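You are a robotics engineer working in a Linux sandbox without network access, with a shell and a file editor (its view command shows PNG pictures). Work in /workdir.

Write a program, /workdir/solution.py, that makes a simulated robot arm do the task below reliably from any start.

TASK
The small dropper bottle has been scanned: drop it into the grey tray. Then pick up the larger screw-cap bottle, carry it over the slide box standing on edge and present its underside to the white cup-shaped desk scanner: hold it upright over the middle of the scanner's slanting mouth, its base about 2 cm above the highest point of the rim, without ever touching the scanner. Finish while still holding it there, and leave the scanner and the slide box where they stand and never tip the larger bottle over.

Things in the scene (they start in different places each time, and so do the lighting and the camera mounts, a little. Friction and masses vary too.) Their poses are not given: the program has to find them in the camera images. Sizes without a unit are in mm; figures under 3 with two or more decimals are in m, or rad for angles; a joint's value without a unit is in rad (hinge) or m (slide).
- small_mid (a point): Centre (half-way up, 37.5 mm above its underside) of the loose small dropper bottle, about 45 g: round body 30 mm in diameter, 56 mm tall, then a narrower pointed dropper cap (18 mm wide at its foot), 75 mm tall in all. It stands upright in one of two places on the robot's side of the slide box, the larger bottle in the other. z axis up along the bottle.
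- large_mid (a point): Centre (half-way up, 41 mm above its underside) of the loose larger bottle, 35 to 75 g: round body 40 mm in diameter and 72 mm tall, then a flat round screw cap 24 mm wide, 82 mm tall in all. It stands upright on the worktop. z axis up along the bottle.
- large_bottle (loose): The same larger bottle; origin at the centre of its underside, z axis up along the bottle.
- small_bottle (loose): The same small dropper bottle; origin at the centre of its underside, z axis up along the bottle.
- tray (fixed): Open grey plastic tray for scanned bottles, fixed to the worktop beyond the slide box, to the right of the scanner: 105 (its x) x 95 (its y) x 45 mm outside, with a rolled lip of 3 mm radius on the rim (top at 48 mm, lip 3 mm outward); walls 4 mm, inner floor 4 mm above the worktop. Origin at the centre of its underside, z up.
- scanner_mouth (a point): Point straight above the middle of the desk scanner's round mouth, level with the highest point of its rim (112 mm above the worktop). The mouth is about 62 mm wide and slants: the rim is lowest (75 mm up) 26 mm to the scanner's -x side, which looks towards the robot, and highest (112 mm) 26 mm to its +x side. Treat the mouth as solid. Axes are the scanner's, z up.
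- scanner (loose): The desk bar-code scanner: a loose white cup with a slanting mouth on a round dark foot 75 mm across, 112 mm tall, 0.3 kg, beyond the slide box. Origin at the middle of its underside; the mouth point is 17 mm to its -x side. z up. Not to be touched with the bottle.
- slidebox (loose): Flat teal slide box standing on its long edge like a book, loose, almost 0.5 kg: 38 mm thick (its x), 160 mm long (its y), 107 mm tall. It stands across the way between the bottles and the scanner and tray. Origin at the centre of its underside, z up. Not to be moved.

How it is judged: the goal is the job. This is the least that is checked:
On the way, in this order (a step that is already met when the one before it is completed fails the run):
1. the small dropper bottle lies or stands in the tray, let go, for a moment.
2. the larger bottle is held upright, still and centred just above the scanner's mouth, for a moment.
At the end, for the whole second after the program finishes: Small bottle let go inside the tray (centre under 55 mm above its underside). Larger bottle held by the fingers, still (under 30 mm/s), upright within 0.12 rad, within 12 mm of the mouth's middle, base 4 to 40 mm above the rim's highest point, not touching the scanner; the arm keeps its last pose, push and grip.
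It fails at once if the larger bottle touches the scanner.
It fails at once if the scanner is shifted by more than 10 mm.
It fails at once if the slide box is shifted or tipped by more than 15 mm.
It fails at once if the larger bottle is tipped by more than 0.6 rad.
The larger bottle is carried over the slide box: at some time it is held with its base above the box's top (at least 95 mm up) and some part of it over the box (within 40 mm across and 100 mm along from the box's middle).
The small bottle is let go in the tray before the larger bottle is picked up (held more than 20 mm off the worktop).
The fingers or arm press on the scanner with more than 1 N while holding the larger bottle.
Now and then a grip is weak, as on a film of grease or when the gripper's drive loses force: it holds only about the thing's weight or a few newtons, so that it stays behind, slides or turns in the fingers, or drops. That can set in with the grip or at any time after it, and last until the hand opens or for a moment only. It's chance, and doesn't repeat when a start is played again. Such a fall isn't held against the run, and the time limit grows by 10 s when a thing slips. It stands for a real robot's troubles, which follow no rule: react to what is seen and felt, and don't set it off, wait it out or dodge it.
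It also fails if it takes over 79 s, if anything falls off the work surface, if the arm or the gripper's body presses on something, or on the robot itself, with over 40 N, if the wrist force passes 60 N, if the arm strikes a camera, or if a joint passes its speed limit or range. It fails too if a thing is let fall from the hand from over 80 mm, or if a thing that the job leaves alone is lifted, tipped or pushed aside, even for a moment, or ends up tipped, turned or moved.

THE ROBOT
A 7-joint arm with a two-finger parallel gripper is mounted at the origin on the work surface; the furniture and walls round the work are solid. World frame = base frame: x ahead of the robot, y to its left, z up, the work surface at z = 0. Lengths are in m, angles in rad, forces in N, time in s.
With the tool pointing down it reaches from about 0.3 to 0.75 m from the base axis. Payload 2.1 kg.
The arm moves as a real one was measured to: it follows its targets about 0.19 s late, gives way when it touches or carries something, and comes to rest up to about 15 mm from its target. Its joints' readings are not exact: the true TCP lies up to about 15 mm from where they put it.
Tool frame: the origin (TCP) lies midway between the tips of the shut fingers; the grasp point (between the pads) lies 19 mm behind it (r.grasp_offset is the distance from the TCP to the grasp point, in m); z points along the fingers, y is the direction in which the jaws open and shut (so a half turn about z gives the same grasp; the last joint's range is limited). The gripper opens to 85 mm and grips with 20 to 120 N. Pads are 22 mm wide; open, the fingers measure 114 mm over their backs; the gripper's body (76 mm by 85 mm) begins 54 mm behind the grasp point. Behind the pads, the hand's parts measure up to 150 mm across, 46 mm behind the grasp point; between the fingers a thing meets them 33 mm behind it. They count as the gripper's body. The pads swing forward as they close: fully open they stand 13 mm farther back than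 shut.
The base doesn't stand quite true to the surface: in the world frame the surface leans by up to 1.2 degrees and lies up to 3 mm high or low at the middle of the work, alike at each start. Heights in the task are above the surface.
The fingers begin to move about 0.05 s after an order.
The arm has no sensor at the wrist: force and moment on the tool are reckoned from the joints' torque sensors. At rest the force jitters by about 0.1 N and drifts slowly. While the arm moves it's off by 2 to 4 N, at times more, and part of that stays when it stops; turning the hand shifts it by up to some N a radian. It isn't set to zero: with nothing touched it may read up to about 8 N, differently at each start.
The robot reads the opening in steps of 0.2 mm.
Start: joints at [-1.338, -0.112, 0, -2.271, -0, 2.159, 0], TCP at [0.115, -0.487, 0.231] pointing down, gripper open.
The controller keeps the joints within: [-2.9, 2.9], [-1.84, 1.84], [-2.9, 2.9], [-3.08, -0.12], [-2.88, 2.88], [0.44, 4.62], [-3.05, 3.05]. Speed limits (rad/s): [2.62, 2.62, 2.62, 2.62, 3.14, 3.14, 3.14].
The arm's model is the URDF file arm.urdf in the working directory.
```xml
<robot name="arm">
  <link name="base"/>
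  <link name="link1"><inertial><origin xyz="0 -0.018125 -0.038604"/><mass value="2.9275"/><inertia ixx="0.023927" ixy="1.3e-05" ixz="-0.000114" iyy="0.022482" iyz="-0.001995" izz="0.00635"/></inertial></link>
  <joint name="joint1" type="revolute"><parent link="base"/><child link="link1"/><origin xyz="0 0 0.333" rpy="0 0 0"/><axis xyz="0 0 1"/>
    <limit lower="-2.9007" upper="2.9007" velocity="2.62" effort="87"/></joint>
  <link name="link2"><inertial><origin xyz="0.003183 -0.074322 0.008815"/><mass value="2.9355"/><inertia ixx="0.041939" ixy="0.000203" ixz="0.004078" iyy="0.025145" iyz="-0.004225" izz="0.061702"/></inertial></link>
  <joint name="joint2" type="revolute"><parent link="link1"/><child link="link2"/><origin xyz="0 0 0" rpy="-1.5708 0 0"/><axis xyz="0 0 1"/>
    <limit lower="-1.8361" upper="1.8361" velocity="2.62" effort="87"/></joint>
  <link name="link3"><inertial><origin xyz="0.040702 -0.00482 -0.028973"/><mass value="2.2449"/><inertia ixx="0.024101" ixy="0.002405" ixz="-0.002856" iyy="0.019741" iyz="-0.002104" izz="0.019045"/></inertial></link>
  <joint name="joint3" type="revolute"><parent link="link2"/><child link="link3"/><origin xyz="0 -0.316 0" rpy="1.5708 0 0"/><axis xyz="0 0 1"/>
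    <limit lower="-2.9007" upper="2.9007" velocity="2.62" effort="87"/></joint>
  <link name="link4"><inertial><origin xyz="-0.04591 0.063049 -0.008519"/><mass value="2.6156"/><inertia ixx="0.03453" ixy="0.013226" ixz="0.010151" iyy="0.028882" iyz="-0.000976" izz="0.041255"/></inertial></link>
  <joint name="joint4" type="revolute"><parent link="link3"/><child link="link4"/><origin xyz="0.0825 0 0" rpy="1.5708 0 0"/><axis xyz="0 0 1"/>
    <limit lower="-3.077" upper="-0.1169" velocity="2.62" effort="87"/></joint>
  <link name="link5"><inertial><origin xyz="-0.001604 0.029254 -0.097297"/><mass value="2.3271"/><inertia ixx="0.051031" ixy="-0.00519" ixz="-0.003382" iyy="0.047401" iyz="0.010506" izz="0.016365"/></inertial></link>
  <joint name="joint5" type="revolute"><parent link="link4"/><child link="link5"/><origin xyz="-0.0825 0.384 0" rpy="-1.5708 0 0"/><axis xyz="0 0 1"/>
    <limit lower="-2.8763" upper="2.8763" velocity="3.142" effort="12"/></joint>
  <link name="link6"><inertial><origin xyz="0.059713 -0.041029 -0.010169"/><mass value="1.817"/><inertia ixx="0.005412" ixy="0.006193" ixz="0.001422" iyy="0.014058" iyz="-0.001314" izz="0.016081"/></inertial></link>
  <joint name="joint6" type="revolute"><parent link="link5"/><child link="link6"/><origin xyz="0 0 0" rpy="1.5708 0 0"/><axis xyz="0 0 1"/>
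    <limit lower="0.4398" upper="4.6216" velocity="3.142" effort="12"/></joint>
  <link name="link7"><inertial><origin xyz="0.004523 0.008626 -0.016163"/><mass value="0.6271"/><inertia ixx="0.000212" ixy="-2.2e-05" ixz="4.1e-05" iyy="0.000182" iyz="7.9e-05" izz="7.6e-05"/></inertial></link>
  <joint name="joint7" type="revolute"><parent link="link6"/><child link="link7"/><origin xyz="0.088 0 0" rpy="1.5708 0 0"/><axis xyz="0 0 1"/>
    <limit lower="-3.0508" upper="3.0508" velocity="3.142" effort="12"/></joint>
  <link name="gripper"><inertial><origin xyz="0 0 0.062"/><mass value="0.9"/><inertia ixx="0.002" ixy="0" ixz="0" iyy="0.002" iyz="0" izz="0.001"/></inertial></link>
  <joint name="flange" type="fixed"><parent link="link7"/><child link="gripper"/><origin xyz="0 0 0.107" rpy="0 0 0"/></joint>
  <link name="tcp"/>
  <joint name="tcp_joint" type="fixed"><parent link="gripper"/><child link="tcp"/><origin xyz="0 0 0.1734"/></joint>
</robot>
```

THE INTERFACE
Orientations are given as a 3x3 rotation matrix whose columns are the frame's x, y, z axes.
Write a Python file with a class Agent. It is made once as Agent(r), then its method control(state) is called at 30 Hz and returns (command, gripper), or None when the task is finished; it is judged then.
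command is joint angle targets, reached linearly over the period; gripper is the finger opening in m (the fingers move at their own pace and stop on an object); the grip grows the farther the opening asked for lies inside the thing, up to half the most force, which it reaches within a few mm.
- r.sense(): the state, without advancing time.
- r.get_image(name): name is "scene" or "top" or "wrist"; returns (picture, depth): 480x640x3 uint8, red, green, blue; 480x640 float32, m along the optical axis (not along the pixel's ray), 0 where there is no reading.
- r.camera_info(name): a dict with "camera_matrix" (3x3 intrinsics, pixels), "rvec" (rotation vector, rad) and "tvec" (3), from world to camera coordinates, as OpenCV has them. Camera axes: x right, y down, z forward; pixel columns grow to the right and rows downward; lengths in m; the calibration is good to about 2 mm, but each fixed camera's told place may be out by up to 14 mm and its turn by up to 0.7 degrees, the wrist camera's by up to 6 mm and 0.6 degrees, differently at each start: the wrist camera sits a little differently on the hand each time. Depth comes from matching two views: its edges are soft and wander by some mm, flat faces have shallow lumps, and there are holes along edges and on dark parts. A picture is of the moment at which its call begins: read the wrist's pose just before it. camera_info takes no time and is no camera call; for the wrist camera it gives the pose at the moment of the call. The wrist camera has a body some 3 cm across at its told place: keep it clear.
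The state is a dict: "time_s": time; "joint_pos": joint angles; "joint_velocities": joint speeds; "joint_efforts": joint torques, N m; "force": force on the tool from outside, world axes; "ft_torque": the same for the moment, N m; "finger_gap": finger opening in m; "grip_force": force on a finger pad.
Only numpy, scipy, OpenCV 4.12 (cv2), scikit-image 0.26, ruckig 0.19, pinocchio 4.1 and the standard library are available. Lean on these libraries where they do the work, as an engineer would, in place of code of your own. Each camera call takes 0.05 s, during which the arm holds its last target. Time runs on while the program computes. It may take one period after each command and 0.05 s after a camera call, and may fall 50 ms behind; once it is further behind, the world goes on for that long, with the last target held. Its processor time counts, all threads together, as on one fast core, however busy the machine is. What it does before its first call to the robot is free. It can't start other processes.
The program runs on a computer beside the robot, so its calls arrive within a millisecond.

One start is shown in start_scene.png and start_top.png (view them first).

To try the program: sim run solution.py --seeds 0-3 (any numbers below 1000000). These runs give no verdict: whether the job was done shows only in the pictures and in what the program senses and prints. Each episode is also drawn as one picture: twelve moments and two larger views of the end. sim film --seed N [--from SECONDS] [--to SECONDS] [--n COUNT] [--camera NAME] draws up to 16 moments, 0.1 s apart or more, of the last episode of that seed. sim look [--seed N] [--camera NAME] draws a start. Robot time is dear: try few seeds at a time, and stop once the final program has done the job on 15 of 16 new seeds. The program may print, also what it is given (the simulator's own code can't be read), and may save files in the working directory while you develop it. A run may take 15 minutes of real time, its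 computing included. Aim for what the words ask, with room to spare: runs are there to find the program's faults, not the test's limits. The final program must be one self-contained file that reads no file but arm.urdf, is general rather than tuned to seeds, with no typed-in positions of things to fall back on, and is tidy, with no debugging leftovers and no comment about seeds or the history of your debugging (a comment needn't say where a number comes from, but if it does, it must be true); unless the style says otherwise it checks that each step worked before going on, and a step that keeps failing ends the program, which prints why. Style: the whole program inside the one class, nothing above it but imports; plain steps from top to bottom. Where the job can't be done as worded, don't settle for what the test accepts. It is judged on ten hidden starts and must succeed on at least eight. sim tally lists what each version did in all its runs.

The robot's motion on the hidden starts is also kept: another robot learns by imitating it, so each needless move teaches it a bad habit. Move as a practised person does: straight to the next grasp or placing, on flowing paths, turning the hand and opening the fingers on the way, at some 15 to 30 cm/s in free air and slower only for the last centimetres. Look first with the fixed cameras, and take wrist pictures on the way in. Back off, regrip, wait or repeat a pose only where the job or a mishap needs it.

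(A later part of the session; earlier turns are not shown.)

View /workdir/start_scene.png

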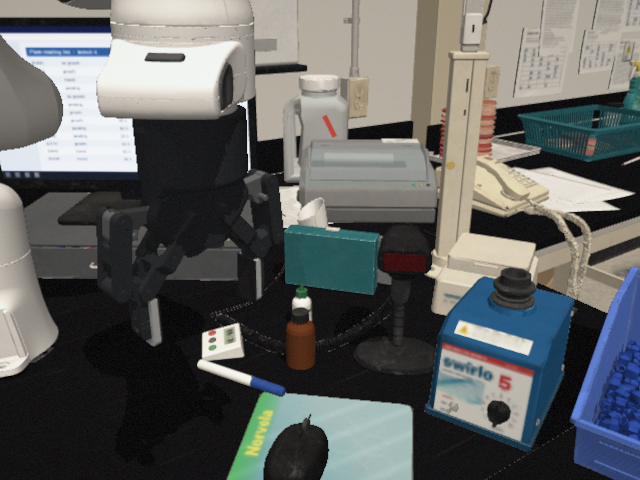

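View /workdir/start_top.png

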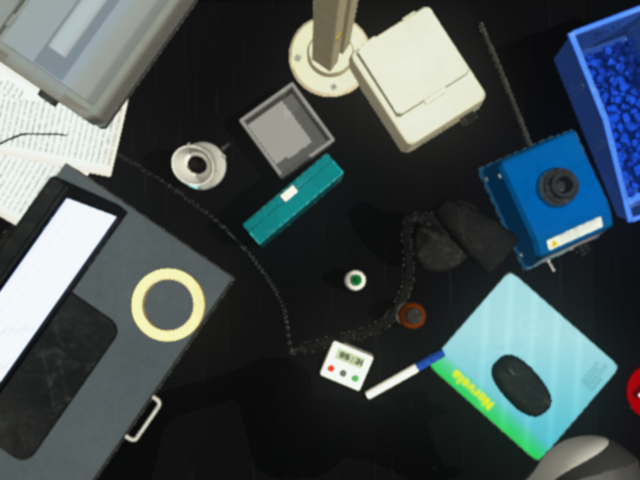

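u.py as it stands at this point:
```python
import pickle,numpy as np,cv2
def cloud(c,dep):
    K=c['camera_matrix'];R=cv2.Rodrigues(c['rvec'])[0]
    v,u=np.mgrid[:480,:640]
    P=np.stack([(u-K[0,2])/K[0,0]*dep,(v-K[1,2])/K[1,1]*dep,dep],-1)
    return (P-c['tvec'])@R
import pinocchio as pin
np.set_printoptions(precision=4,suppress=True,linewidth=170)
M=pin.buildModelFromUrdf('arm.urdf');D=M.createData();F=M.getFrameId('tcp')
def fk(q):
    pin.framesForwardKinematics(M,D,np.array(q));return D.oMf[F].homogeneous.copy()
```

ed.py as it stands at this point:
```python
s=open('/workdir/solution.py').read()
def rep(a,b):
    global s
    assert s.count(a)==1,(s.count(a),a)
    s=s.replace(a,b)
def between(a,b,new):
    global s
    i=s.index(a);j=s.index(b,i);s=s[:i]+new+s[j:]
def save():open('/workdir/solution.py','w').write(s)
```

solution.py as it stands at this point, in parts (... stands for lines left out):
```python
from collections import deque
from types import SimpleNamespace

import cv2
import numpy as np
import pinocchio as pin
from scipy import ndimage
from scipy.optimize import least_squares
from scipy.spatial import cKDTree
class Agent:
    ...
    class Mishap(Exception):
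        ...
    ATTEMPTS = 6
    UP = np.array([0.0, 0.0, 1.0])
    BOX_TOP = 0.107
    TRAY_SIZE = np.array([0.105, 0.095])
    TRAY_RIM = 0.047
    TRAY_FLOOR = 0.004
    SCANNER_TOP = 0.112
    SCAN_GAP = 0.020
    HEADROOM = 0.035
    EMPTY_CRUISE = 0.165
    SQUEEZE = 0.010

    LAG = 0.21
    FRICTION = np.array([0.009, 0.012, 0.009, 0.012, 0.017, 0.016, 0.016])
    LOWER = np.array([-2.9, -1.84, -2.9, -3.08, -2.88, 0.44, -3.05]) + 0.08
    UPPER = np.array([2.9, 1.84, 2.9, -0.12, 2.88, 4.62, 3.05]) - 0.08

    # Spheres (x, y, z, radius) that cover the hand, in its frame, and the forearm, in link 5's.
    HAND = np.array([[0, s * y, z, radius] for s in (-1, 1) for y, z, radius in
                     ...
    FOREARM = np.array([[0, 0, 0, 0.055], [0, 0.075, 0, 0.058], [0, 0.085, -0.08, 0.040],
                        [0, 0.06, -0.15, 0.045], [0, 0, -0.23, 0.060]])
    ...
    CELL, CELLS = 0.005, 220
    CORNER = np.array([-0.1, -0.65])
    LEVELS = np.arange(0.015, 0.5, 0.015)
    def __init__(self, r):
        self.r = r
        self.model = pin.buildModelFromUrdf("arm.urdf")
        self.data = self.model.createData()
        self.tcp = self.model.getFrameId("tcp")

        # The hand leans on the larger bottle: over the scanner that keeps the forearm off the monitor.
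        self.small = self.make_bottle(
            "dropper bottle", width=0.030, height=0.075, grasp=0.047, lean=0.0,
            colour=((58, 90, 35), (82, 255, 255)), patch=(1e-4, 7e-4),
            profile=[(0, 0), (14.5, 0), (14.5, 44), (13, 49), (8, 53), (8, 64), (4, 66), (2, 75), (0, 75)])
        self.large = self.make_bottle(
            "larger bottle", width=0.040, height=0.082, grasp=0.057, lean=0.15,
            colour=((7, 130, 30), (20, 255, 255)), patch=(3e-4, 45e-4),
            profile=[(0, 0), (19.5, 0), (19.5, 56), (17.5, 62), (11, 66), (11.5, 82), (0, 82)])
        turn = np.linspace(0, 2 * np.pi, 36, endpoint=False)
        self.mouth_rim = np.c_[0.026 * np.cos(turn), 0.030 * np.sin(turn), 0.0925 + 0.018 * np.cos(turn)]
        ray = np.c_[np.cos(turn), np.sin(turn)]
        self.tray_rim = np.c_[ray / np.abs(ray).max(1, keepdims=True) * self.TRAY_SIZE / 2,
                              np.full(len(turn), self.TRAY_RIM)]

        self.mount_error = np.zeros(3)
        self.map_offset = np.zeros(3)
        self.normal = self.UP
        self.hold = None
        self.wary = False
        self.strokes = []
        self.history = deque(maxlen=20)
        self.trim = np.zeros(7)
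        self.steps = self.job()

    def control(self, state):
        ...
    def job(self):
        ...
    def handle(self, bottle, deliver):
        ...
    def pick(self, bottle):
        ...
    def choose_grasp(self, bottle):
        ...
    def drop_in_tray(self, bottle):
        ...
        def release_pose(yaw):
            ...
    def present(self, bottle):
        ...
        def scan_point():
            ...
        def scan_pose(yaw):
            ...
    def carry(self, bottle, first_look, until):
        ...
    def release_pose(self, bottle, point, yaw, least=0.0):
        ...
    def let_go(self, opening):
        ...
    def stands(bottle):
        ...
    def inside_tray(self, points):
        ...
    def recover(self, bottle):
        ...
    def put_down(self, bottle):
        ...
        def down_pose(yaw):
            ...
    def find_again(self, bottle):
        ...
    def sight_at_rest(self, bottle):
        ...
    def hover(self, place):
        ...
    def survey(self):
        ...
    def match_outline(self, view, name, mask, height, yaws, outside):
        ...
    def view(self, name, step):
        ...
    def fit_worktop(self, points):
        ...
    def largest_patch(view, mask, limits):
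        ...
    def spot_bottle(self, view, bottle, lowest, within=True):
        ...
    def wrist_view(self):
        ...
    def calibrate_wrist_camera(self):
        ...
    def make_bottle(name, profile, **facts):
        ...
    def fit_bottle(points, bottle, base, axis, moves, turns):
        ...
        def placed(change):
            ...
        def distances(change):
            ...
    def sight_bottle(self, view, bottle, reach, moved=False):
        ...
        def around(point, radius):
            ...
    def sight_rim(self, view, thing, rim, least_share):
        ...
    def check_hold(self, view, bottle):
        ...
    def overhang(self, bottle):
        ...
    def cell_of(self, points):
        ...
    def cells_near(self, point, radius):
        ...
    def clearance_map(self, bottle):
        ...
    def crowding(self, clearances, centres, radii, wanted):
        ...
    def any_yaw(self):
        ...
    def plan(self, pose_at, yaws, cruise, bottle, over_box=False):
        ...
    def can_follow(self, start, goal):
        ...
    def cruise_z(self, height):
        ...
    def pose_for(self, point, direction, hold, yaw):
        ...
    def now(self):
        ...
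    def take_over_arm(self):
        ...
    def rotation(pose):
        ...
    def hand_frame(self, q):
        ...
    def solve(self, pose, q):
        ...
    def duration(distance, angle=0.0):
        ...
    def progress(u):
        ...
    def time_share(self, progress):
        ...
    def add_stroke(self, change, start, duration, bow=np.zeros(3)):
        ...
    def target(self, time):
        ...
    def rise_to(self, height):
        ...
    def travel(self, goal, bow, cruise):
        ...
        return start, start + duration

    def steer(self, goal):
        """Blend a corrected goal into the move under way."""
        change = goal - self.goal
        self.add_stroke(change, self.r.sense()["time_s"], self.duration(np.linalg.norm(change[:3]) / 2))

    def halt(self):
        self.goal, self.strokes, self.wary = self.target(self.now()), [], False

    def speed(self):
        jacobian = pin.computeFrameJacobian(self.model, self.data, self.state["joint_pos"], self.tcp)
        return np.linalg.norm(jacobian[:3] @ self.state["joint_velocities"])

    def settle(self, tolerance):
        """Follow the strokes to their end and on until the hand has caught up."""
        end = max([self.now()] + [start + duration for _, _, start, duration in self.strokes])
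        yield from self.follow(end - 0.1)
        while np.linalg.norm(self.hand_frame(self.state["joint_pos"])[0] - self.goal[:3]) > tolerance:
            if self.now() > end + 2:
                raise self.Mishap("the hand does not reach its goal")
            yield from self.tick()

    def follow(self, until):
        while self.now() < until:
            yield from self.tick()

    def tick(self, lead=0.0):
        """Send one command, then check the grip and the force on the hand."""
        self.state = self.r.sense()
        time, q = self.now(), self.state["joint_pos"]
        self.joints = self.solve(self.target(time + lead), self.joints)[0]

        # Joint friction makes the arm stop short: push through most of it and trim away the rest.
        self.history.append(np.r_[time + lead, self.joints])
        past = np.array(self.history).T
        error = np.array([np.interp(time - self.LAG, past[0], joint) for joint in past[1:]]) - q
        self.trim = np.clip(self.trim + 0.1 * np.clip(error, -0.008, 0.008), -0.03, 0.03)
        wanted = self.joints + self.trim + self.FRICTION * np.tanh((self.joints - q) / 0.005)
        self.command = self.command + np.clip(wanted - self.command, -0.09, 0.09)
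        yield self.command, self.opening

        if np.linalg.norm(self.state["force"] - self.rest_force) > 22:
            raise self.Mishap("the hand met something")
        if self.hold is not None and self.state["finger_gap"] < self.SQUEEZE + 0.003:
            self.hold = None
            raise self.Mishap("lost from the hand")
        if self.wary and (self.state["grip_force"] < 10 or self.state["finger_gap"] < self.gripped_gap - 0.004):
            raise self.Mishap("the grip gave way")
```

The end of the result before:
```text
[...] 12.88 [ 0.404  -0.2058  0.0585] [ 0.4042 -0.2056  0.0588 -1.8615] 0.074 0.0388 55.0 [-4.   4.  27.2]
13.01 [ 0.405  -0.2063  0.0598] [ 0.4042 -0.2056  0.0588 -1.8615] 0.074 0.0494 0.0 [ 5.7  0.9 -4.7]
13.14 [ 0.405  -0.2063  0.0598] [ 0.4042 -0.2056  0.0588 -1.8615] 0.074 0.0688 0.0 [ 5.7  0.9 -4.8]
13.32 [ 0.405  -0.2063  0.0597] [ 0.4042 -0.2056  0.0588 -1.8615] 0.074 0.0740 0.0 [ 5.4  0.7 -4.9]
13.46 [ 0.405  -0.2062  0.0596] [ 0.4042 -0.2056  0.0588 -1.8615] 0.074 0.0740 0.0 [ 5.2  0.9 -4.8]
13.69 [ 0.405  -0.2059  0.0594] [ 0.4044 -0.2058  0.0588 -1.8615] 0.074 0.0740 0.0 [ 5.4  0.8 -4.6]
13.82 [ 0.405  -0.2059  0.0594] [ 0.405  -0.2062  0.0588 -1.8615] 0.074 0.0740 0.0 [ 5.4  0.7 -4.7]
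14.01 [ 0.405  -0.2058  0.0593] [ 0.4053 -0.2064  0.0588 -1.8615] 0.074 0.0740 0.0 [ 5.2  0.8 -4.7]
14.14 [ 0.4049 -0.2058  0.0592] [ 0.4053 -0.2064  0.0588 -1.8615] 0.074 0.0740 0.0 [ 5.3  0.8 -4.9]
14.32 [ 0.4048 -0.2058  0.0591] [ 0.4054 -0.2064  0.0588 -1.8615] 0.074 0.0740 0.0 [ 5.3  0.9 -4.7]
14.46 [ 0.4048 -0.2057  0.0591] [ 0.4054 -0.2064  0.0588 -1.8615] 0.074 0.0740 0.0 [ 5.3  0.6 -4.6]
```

```bash
cd /workdir; cat > idn.py <<'E'
import pickle,glob
from u import *
from scipy.optimize import least_squares
u=pickle._Unpickler(open('data/run_066018e8.pkl','rb'))
try:u.load()
except Exception as e:pass
for v in u.memo.values():
    if isinstance(v,list) and len(v)>200:log=v;break
pickle.dump([(l[0],l[1]) for l in log if l[0]['time_s']<10.5],open('data/l1.pkl','wb'))
L=[pickle.load(open('data/l1.pkl','rb')),pickle.load(open('data/ex.pkl','rb'))[0]]
def rows(log,d):
    t=np.array([s['time_s'] for s,q in log]);Q=np.array([s['joint_pos'] for s,q in log]);V=np.array([s['joint_velocities'] for s,q in log]);C=np.array([q for s,q in log])
    tt=np.c_[t[1:],t[1:]+1/30-1e-4].ravel();CC=np.stack([C[:-1],C[1:]],1).reshape(-1,7)
    A=np.gradient(V,t,axis=0);Cd=np.array([np.interp(t-d,tt,c) for c in CC.T]).T
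    J=np.array([pin.computeFrameJacobian(M,D,q,F,pin.LOCAL_WORLD_ALIGNED).copy() for q in Q])
    J0=np.array([pin.computeFrameJacobian(M,D,q,M.getFrameId('gripper'),pin.LOCAL_WORLD_ALIGNED).copy() for q in Q])
    T=np.array([pin.rnea(M,D,q,v,a).copy()-pin.computeGeneralizedGravity(M,D,q) for q,v,a in zip(Q,V,A)])
    return Cd-Q,V,A,J,J0,T
from scipy.optimize import nnls
for d in(0,.01,.02,.04):
 for fr in(0,1):
  E,V,A,J,J0,T=[np.concatenate(x) for x in zip(*[rows(l,d) for l in L])];J=[J,J0][fr]
  I=np.eye(7);Jp=np.einsum('nij,nik->njk',J[:,:3],J[:,:3]);Jr=np.einsum('nij,nik->njk',J[:,3:],J[:,3:]);mv=lambda a,b:np.einsum('njk,nk->nj',a,b)
  X=np.concatenate([E[:,:,None]*I,mv(Jp,E)[...,None],mv(Jr,E)[...,None],-V[:,:,None]*I,-mv(Jp,V)[...,None],-mv(Jr,V)[...,None],-np.sign(V)[:,:,None]*I,-A[:,:,None]*I],2)
  m=abs(V)>.03
  # normalise by fixing the Cartesian stiffness scale through inertia
  x,r=nnls(X[m],T[m]);print(d,fr,'rms',r/np.sqrt(m.sum()),T[m].std(),'\n K',x[:9].round(1),'\n D',x[9:18].round(2),'\n F',x[18:25].round(2),'arm',x[25:].round(2))
E
python idn.py
```

```text
0 0 rms 0.4317760144831758 0.8809193528996762 
 K [ 15.5  26.3  13.9   0.    8.9  16.3   0.  146.4   0.7] 
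 D [ 3.73  5.55  2.62  1.42  0.93  3.22  0.09 20.07  0.  ] 
 F [0.24 0.82 0.12 0.12 0.38 0.15 0.  ] arm [0.   0.   0.03 0.   0.   0.19 0.  ]
0 1 rms 0.4080607272438631 0.8809193528996762 
 K [  4.7  15.2   8.8   0.2   2.6   8.7   0.  197.4   0.6] 
 D [ 1.48  3.4   1.63  1.05  0.42  1.62  0.08 30.93  0.  ] 
 F [0.11 0.79 0.2  0.18 0.09 0.06 0.  ] arm [0.   0.   0.   0.   0.   0.08 0.  ]
0.01 0 rms 0.419119329697048 0.8809193528996762 
 K [ 17.8  27.9  18.7   0.   10.1  19.8   0.  159.1   1. ] 
 D [ 3.94  5.77  3.34  1.44  1.08  3.65  0.11 20.69  0.02] 
 F [0.28 0.85 0.17 0.15 0.42 0.23 0.  ] arm [0.   0.   0.07 0.   0.   0.22 0.  ]
0.01 1 rms 0.395390953622797 0.8809193528996762 
 K [  6.6  16.   10.8   1.5   2.8  10.1   0.  212.8   1.2] 
 D [ 1.72  3.59  1.89  1.38  0.43  1.74  0.09 31.57  0.09] 
 F [0.15 0.83 0.25 0.23 0.1  0.09 0.01] arm [0.   0.   0.   0.   0.   0.08 0.  ]
0.02 0 rms 0.412496223563239 0.8809193528996762 
 K [ 19.   29.6  24.7   0.   11.6  23.2   0.  171.4   2. ] 
 D [ 3.93  5.99  4.17  1.44  1.24  3.98  0.12 20.98  0.2 ] 
 F [0.31 0.88 0.23 0.19 0.48 0.33 0.02] arm [0.   0.   0.11 0.   0.   0.23 0.01]
0.02 1 rms 0.3883317040302052 0.8809193528996762 
 K [  7.8  16.8  14.    3.2   3.3  11.4   0.  228.4   2.5] 
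 D [ 1.78  3.78  2.31  1.78  0.49  1.81  0.09 31.86  0.33] 
 F [0.18 0.86 0.3  0.27 0.12 0.14 0.02] arm [0.   0.   0.   0.   0.   0.08 0.01]
0.04 0 rms 0.409965688076896 0.8809193528996762 
 K [ 22.7  34.2  35.7   3.   14.4  29.9   0.7 190.3   4.7] 
 D [ 4.04  6.69  5.44  2.1   1.45  4.42  0.22 19.8   0.62] 
 F [0.38 0.96 0.34 0.28 0.59 0.53 0.06] arm [0.   0.   0.12 0.   0.   0.24 0.02]
0.04 1 rms 0.38266422171159337 0.8809193528996762 
 K [ 10.9  19.1  21.9   8.    5.   13.8   1.3 258.1   5.6] 
 D [ 1.96  4.34  3.27  2.79  0.67  1.83  0.28 31.31  0.8 ] 
 F [0.24 0.93 0.39 0.38 0.2  0.25 0.09] arm [0.   0.   0.   0.   0.   0.08 0.03]
```

```bash
cd /workdir; cat > idn2.py <<'E'
from u import *
from scipy.optimize import least_squares
L=[pickle.load(open('data/l1.pkl','rb')),pickle.load(open('data/ex.pkl','rb'))[0]]
dt=1/120
def pre(log):
    t=np.array([s['time_s'] for s,q in log]);Q=np.array([s['joint_pos'] for s,q in log]);C=np.array([q for s,q in log])
    tt=np.c_[t[1:],t[1:]+1/30-1e-4].ravel();CC=np.stack([C[:-1],C[1:]],1).reshape(-1,7)
    T=np.arange(t[0],t[-1],dt);Q=np.array([np.interp(T,t,c) for c in Q.T]).T
    J=np.array([pin.computeFrameJacobian(M,D,q,M.getFrameId('gripper'),pin.LOCAL_WORLD_ALIGNED).copy() for q in Q])
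    Mm=np.array([pin.crba(M,D,q).copy() for q in Q]);Mm=np.triu(Mm)+np.triu(Mm,1).transpose(0,2,1)
    G=np.array([pin.computeGeneralizedGravity(M,D,q).copy() for q in Q])
    return T,Q,tt,CC,np.einsum('nij,nik->njk',J[:,:3],J[:,:3]),np.einsum('nij,nik->njk',J[:,3:],J[:,3:]),Mm,G
PP=[pre(l) for l in L];I=np.eye(7)
def simu(X,P):
    T,Q,tt,CC,Jp,Jr,Mm,G=P;n=len(X);q=np.tile(Q[0],(n,1));v=q*0;out=[]
    Cs=np.array([[np.interp(T-x[32],tt,c) for c in CC.T] for x in X]).transpose(2,0,1)
    for k in range(len(T)):
        K=X[:,:7,None]*I+X[:,7,None,None]*Jp[k]+X[:,8,None,None]*Jr[k]
        Dm=X[:,9:16,None]*I+X[:,16,None,None]*Jp[k]+X[:,17,None,None]*Jr[k]
        Mk=Mm[k]+X[:,25:32,None]*I;b=np.einsum('njk,nk->nj',Mk,v)+dt*np.einsum('njk,nk->nj',K,Cs[k]-q);vn=v
        for _ in range(3):
            vn=np.linalg.solve(Mk+dt*Dm+dt*(X[:,18:25]/np.sqrt(vn**2+.001**2))[:,:,None]*I,b[...,None])[...,0]
        v=vn;q=q+dt*v;out.append(q)
    return np.array(out).transpose(1,0,2)-Q
x0=np.r_[40,30,50,25,35,25,10,400,15, 4,6,5,5,3,2,1,37,2, .8,1,.8,.8,.8,.6,.4, [.1]*7,.02]
def res(Z):
    X=x0*np.exp(Z);return np.hstack([simu(X,P)[:,::4].reshape(len(X),-1) for P in PP]+[Z*.01])
if __name__=='__main__':
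  def jac(z):
    r=res(np.vstack([z,z+.02*np.eye(33)]));return (r[1:]-r[0]).T/.02
  print(res(np.zeros((1,33))).std())
  o=least_squares(lambda z:res(z[None])[0],np.zeros(33),jac,max_nfev=15);x=x0*np.exp(o.x);np.save('data/x.npy',x)
  print(o.fun.std(),'\n K',x[:9].round(1),'\n D',x[9:18].round(2),'\n F',x[18:25].round(2),'arm',x[25:].round(3))
  for P in PP:print(simu(x[None],P)[0].std(0))
E
time OMP_NUM_THREADS=1 python idn2.py
```

```text
0.016764659813848767
0.0030500240838359683 
 K [ 16.8  37.6  25.   20.2  21.9  29.5   5.3 378.2   7.1] 
 D [ 2.79  9.21  3.19  5.54  2.86  3.3   0.72 43.67  1.14] 
 F [0.36 1.16 0.55 0.94 0.77 0.73 0.22] arm [0.08  0.392 0.126 0.115 0.067 0.171 0.045 0.055]
[0.0024 0.0027 0.0017 0.0016 0.0011 0.0026 0.0015]
[0.0017 0.003  0.0011 0.0021 0.0018 0.0031 0.0018]

real	0m7.536s
user	0m7.410s
sys	0m0.112s
```

```bash
cd /workdir; cat > e2.py <<'E'
from ed import rep,between,save
between("    LAG = 0.21","    LOWER =",'''    # The arm's servo, fitted to its measured response: a delay, then springs and dampers at
    # the joints and at the flange, working against the links' inertia and dry friction.
    DELAY = 0.085
    JOINT_SPRING = np.diag([17, 38, 25, 20, 22, 30, 5.3])
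    JOINT_DAMPER = np.diag([2.8, 9.2, 3.2, 5.5, 2.9, 3.3, 0.7])
    FLANGE_SPRING = np.diag([380] * 3 + [7.1] * 3)
    FLANGE_DAMPER = np.diag([44] * 3 + [1.1] * 3)
    ROTOR_INERTIA = np.array([0.08, 0.39, 0.13, 0.12, 0.07, 0.17, 0.045])
    FRICTION = np.array([0.36, 1.16, 0.55, 0.94, 0.77, 0.73, 0.22])
''')
rep("""        self.tcp = self.model.getFrameId("tcp")
""","""        self.tcp, self.flange = self.model.getFrameId("tcp"), self.model.getFrameId("gripper")
""")
rep("        self.history = deque(maxlen=20)\n","")
rep("from collections import deque\n","")
between("    def tick(self","        if self.hold is not None and self.state[\"finger_gap\"] <",'''    def servo_command(self, lead):
        """Joint targets under which the soft arm keeps to the path instead of trailing it."""
        time, step = self.now() + lead, 0.04
        self.joints = q = self.solve(self.target(time), self.joints)[0]
        before, after, due = (self.solve(self.target(moment), q)[0]
                              for moment in (time - step, time + step, self.now() - self.DELAY))
        speed, acceleration = (after - before) / (2 * step), (after - 2 * q + before) / step ** 2
        error = due - self.state["joint_pos"]
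        self.trim = np.clip(self.trim + 0.06 * np.clip(error, -0.01, 0.01), -0.02, 0.02)

        inertial = pin.rnea(self.model, self.data, q, speed, acceleration).copy()
        inertial += self.ROTOR_INERTIA * acceleration - pin.computeGeneralizedGravity(self.model, self.data, q)
        jacobian = pin.computeFrameJacobian(self.model, self.data, q, self.flange, pin.LOCAL_WORLD_ALIGNED)
        damping = (self.JOINT_DAMPER + jacobian.T @ self.FLANGE_DAMPER @ jacobian) @ speed
        friction = 0.8 * self.FRICTION * np.tanh(speed / 0.02 + error / 0.004)
        stiffness = self.JOINT_SPRING + jacobian.T @ self.FLANGE_SPRING @ jacobian
        return q + np.linalg.solve(stiffness, inertial + damping + friction) + 0.4 * error + self.trim

    def tick(self, lead=0.0):
        """Send one command, then check the force on the hand and the grip."""
        self.state = self.r.sense()
        self.command = self.command + np.clip(self.servo_command(lead) - self.command, -0.08, 0.08)
        yield self.command, self.opening

        # Closing pads swing forward and press the bottle on the worktop for a moment.
        if self.opening != self.SQUEEZE and np.linalg.norm(self.state["force"] - self.rest_force) > 20:
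            raise self.Mishap("the hand met something")
''')
rep("""        # Closing pads swing forward and press the bottle on the worktop for a moment.
        if self.opening != self.SQUEEZE and np""","""        # Closing pads swing forward and press the bottle on the worktop for a moment.
        closing = self.opening == self.SQUEEZE and self.hold is None
        if not closing and np""")
between("    def halt(","    def speed(",'''    def halt(self):
        """Brake with the second half of a stroke."""
        pose, duration = self.target(self.now()), 0.5
        change = (pose - self.target(self.now() - 0.01)) / 0.01 * duration / 1.875
        self.goal, self.strokes, self.wary = pose - change / 2, [], False
        self.add_stroke(change, self.now() - duration / 2, duration)

''')
rep("self.duration(np.linalg.norm(change[:3]) / 2))","self.duration(np.linalg.norm(change[:3])))")
save()
E
python e2.py; cat > ctl.py <<'E'
from u import *
from solution import Agent
I=np.eye(7);dt=1/120
class Arm:
    grasp_offset=.0187
    def __init__(s,x):
        s.x=x;s.q=np.array([-1.338,-.112,0,-2.271,0,2.159,0]);s.v=np.zeros(7);s.t=0;s.T=[-1,0];s.C=[s.q,s.q];s.tr=[]
    def sense(s):return dict(time_s=s.t,joint_pos=s.q.copy(),joint_velocities=s.v.copy(),force=np.zeros(3),finger_gap=.085,grip_force=0)
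    def adv(s,c,n):
        x=s.x;s.T=s.T[-8:]+[s.t+n*dt];s.C=s.C[-8:]+[c]
        for _ in range(n):
            s.t+=dt;J=pin.computeFrameJacobian(M,D,s.q,M.getFrameId('gripper'),pin.LOCAL_WORLD_ALIGNED);Jp=J[:3].T@J[:3];Jr=J[3:].T@J[3:]
            Mk=pin.crba(M,D,s.q);Mk=np.triu(Mk)+np.triu(Mk,1).T+np.diag(x[25:32]);K=np.diag(x[:7])+x[7]*Jp+x[8]*Jr;Dm=np.diag(x[9:16])+x[16]*Jp+x[17]*Jr
            cd=np.array([np.interp(s.t-x[32],s.T,k) for k in np.array(s.C).T]);b=Mk@s.v+dt*K@(cd-s.q);vn=s.v
            for _ in range(3):vn=np.linalg.solve(Mk+dt*Dm+dt*np.diag(x[18:25]/np.sqrt(vn**2+1e-6)),b)
            s.v=vn;s.q=s.q+dt*vn
if __name__=='__main__':
 x0=np.load('data/x.npy');rng=np.random.default_rng(0)
 for fs in(1,.6,1.5,1):
  x=x0*np.exp(rng.normal(0,.12,33));x[18:25]*=fs;r=Arm(x);a=Agent(r);a.state=r.sense();a.take_over_arm();out=[]
  def job():
    for g,cr in(([.36,-.29,.047,-1.34,0,0,0,0],.165),([.63,-.08,.07,-1.86,0,0,0,0],.19),([.4,-.2,.057,-1.86,0,-.15,0,0],.165),([.58,.04,.19,-1.86,0,-.15,0,1.2],.205)):
        g=np.array(g);s,e=a.travel(g,np.zeros(3),cr);E=[]
        for m in(e-.45,e-.15,e+.15):
            yield from a.follow(m);yield from a.tick(.025);r.adv(r.C[-1],6);a.steer(a.goal+np.r_[rng.normal(0,.01 if m<e-.3 else .002,3),np.zeros(5)])
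        end=max(s[2]+s[3] for s in a.strokes);yield from a.settle(.003);t=a.now()-end;lo=1;mx=0
        for _ in range(15):
            yield from a.tick();d=a.hand_frame(r.q)[0]-a.goal[:3];lo=min(lo,d[2]);mx=max(mx,np.linalg.norm(d))
        out.append([t,lo*1000,mx*1000,np.linalg.norm(d)*1000,a.speed()*1000])
  a.steps=job();mx=0
  while (o:=a.control(r.sense())):r.adv(o[0],4);mx=max(mx,np.linalg.norm(a.hand_frame(r.q)[0]-a.target(r.t-a.DELAY)[:3]))
  print(fs,mx,np.array(out).round(1).tolist())
E
OMP_NUM_THREADS=1 python ctl.py
```

```text
1 0.006784282345303134 [[-0.1, 1.2, 2.9, 1.5, 1.9], [0.0, 0.6, 2.6, 1.6, 1.8], [-0.1, 1.3, 1.8, 1.6, 1.0], [-0.0, -1.6, 2.7, 1.5, 1.7]]
0.6 0.007877673828696998 [[0.1, -2.2, 2.5, 0.9, 1.1], [0.0, -2.6, 2.6, 0.8, 0.4], [-0.1, -0.9, 1.4, 1.0, 0.6], [-0.1, 0.3, 1.3, 1.1, 0.7]]
1.5 0.006937247355720627 [[0.0, 0.9, 2.8, 1.9, 2.5], [-0.1, -1.2, 1.7, 1.1, 1.3], [-0.0, 1.1, 2.5, 1.6, 1.1], [-0.1, 0.4, 2.6, 1.4, 1.6]]
1 0.0065868236144168485 [[-0.1, -0.4, 0.6, 0.6, 0.4], [-0.1, 0.1, 1.1, 0.5, 1.0], [0.0, 0.0, 2.6, 1.4, 1.3], [-0.1, -0.5, 2.3, 1.5, 2.2]]
```

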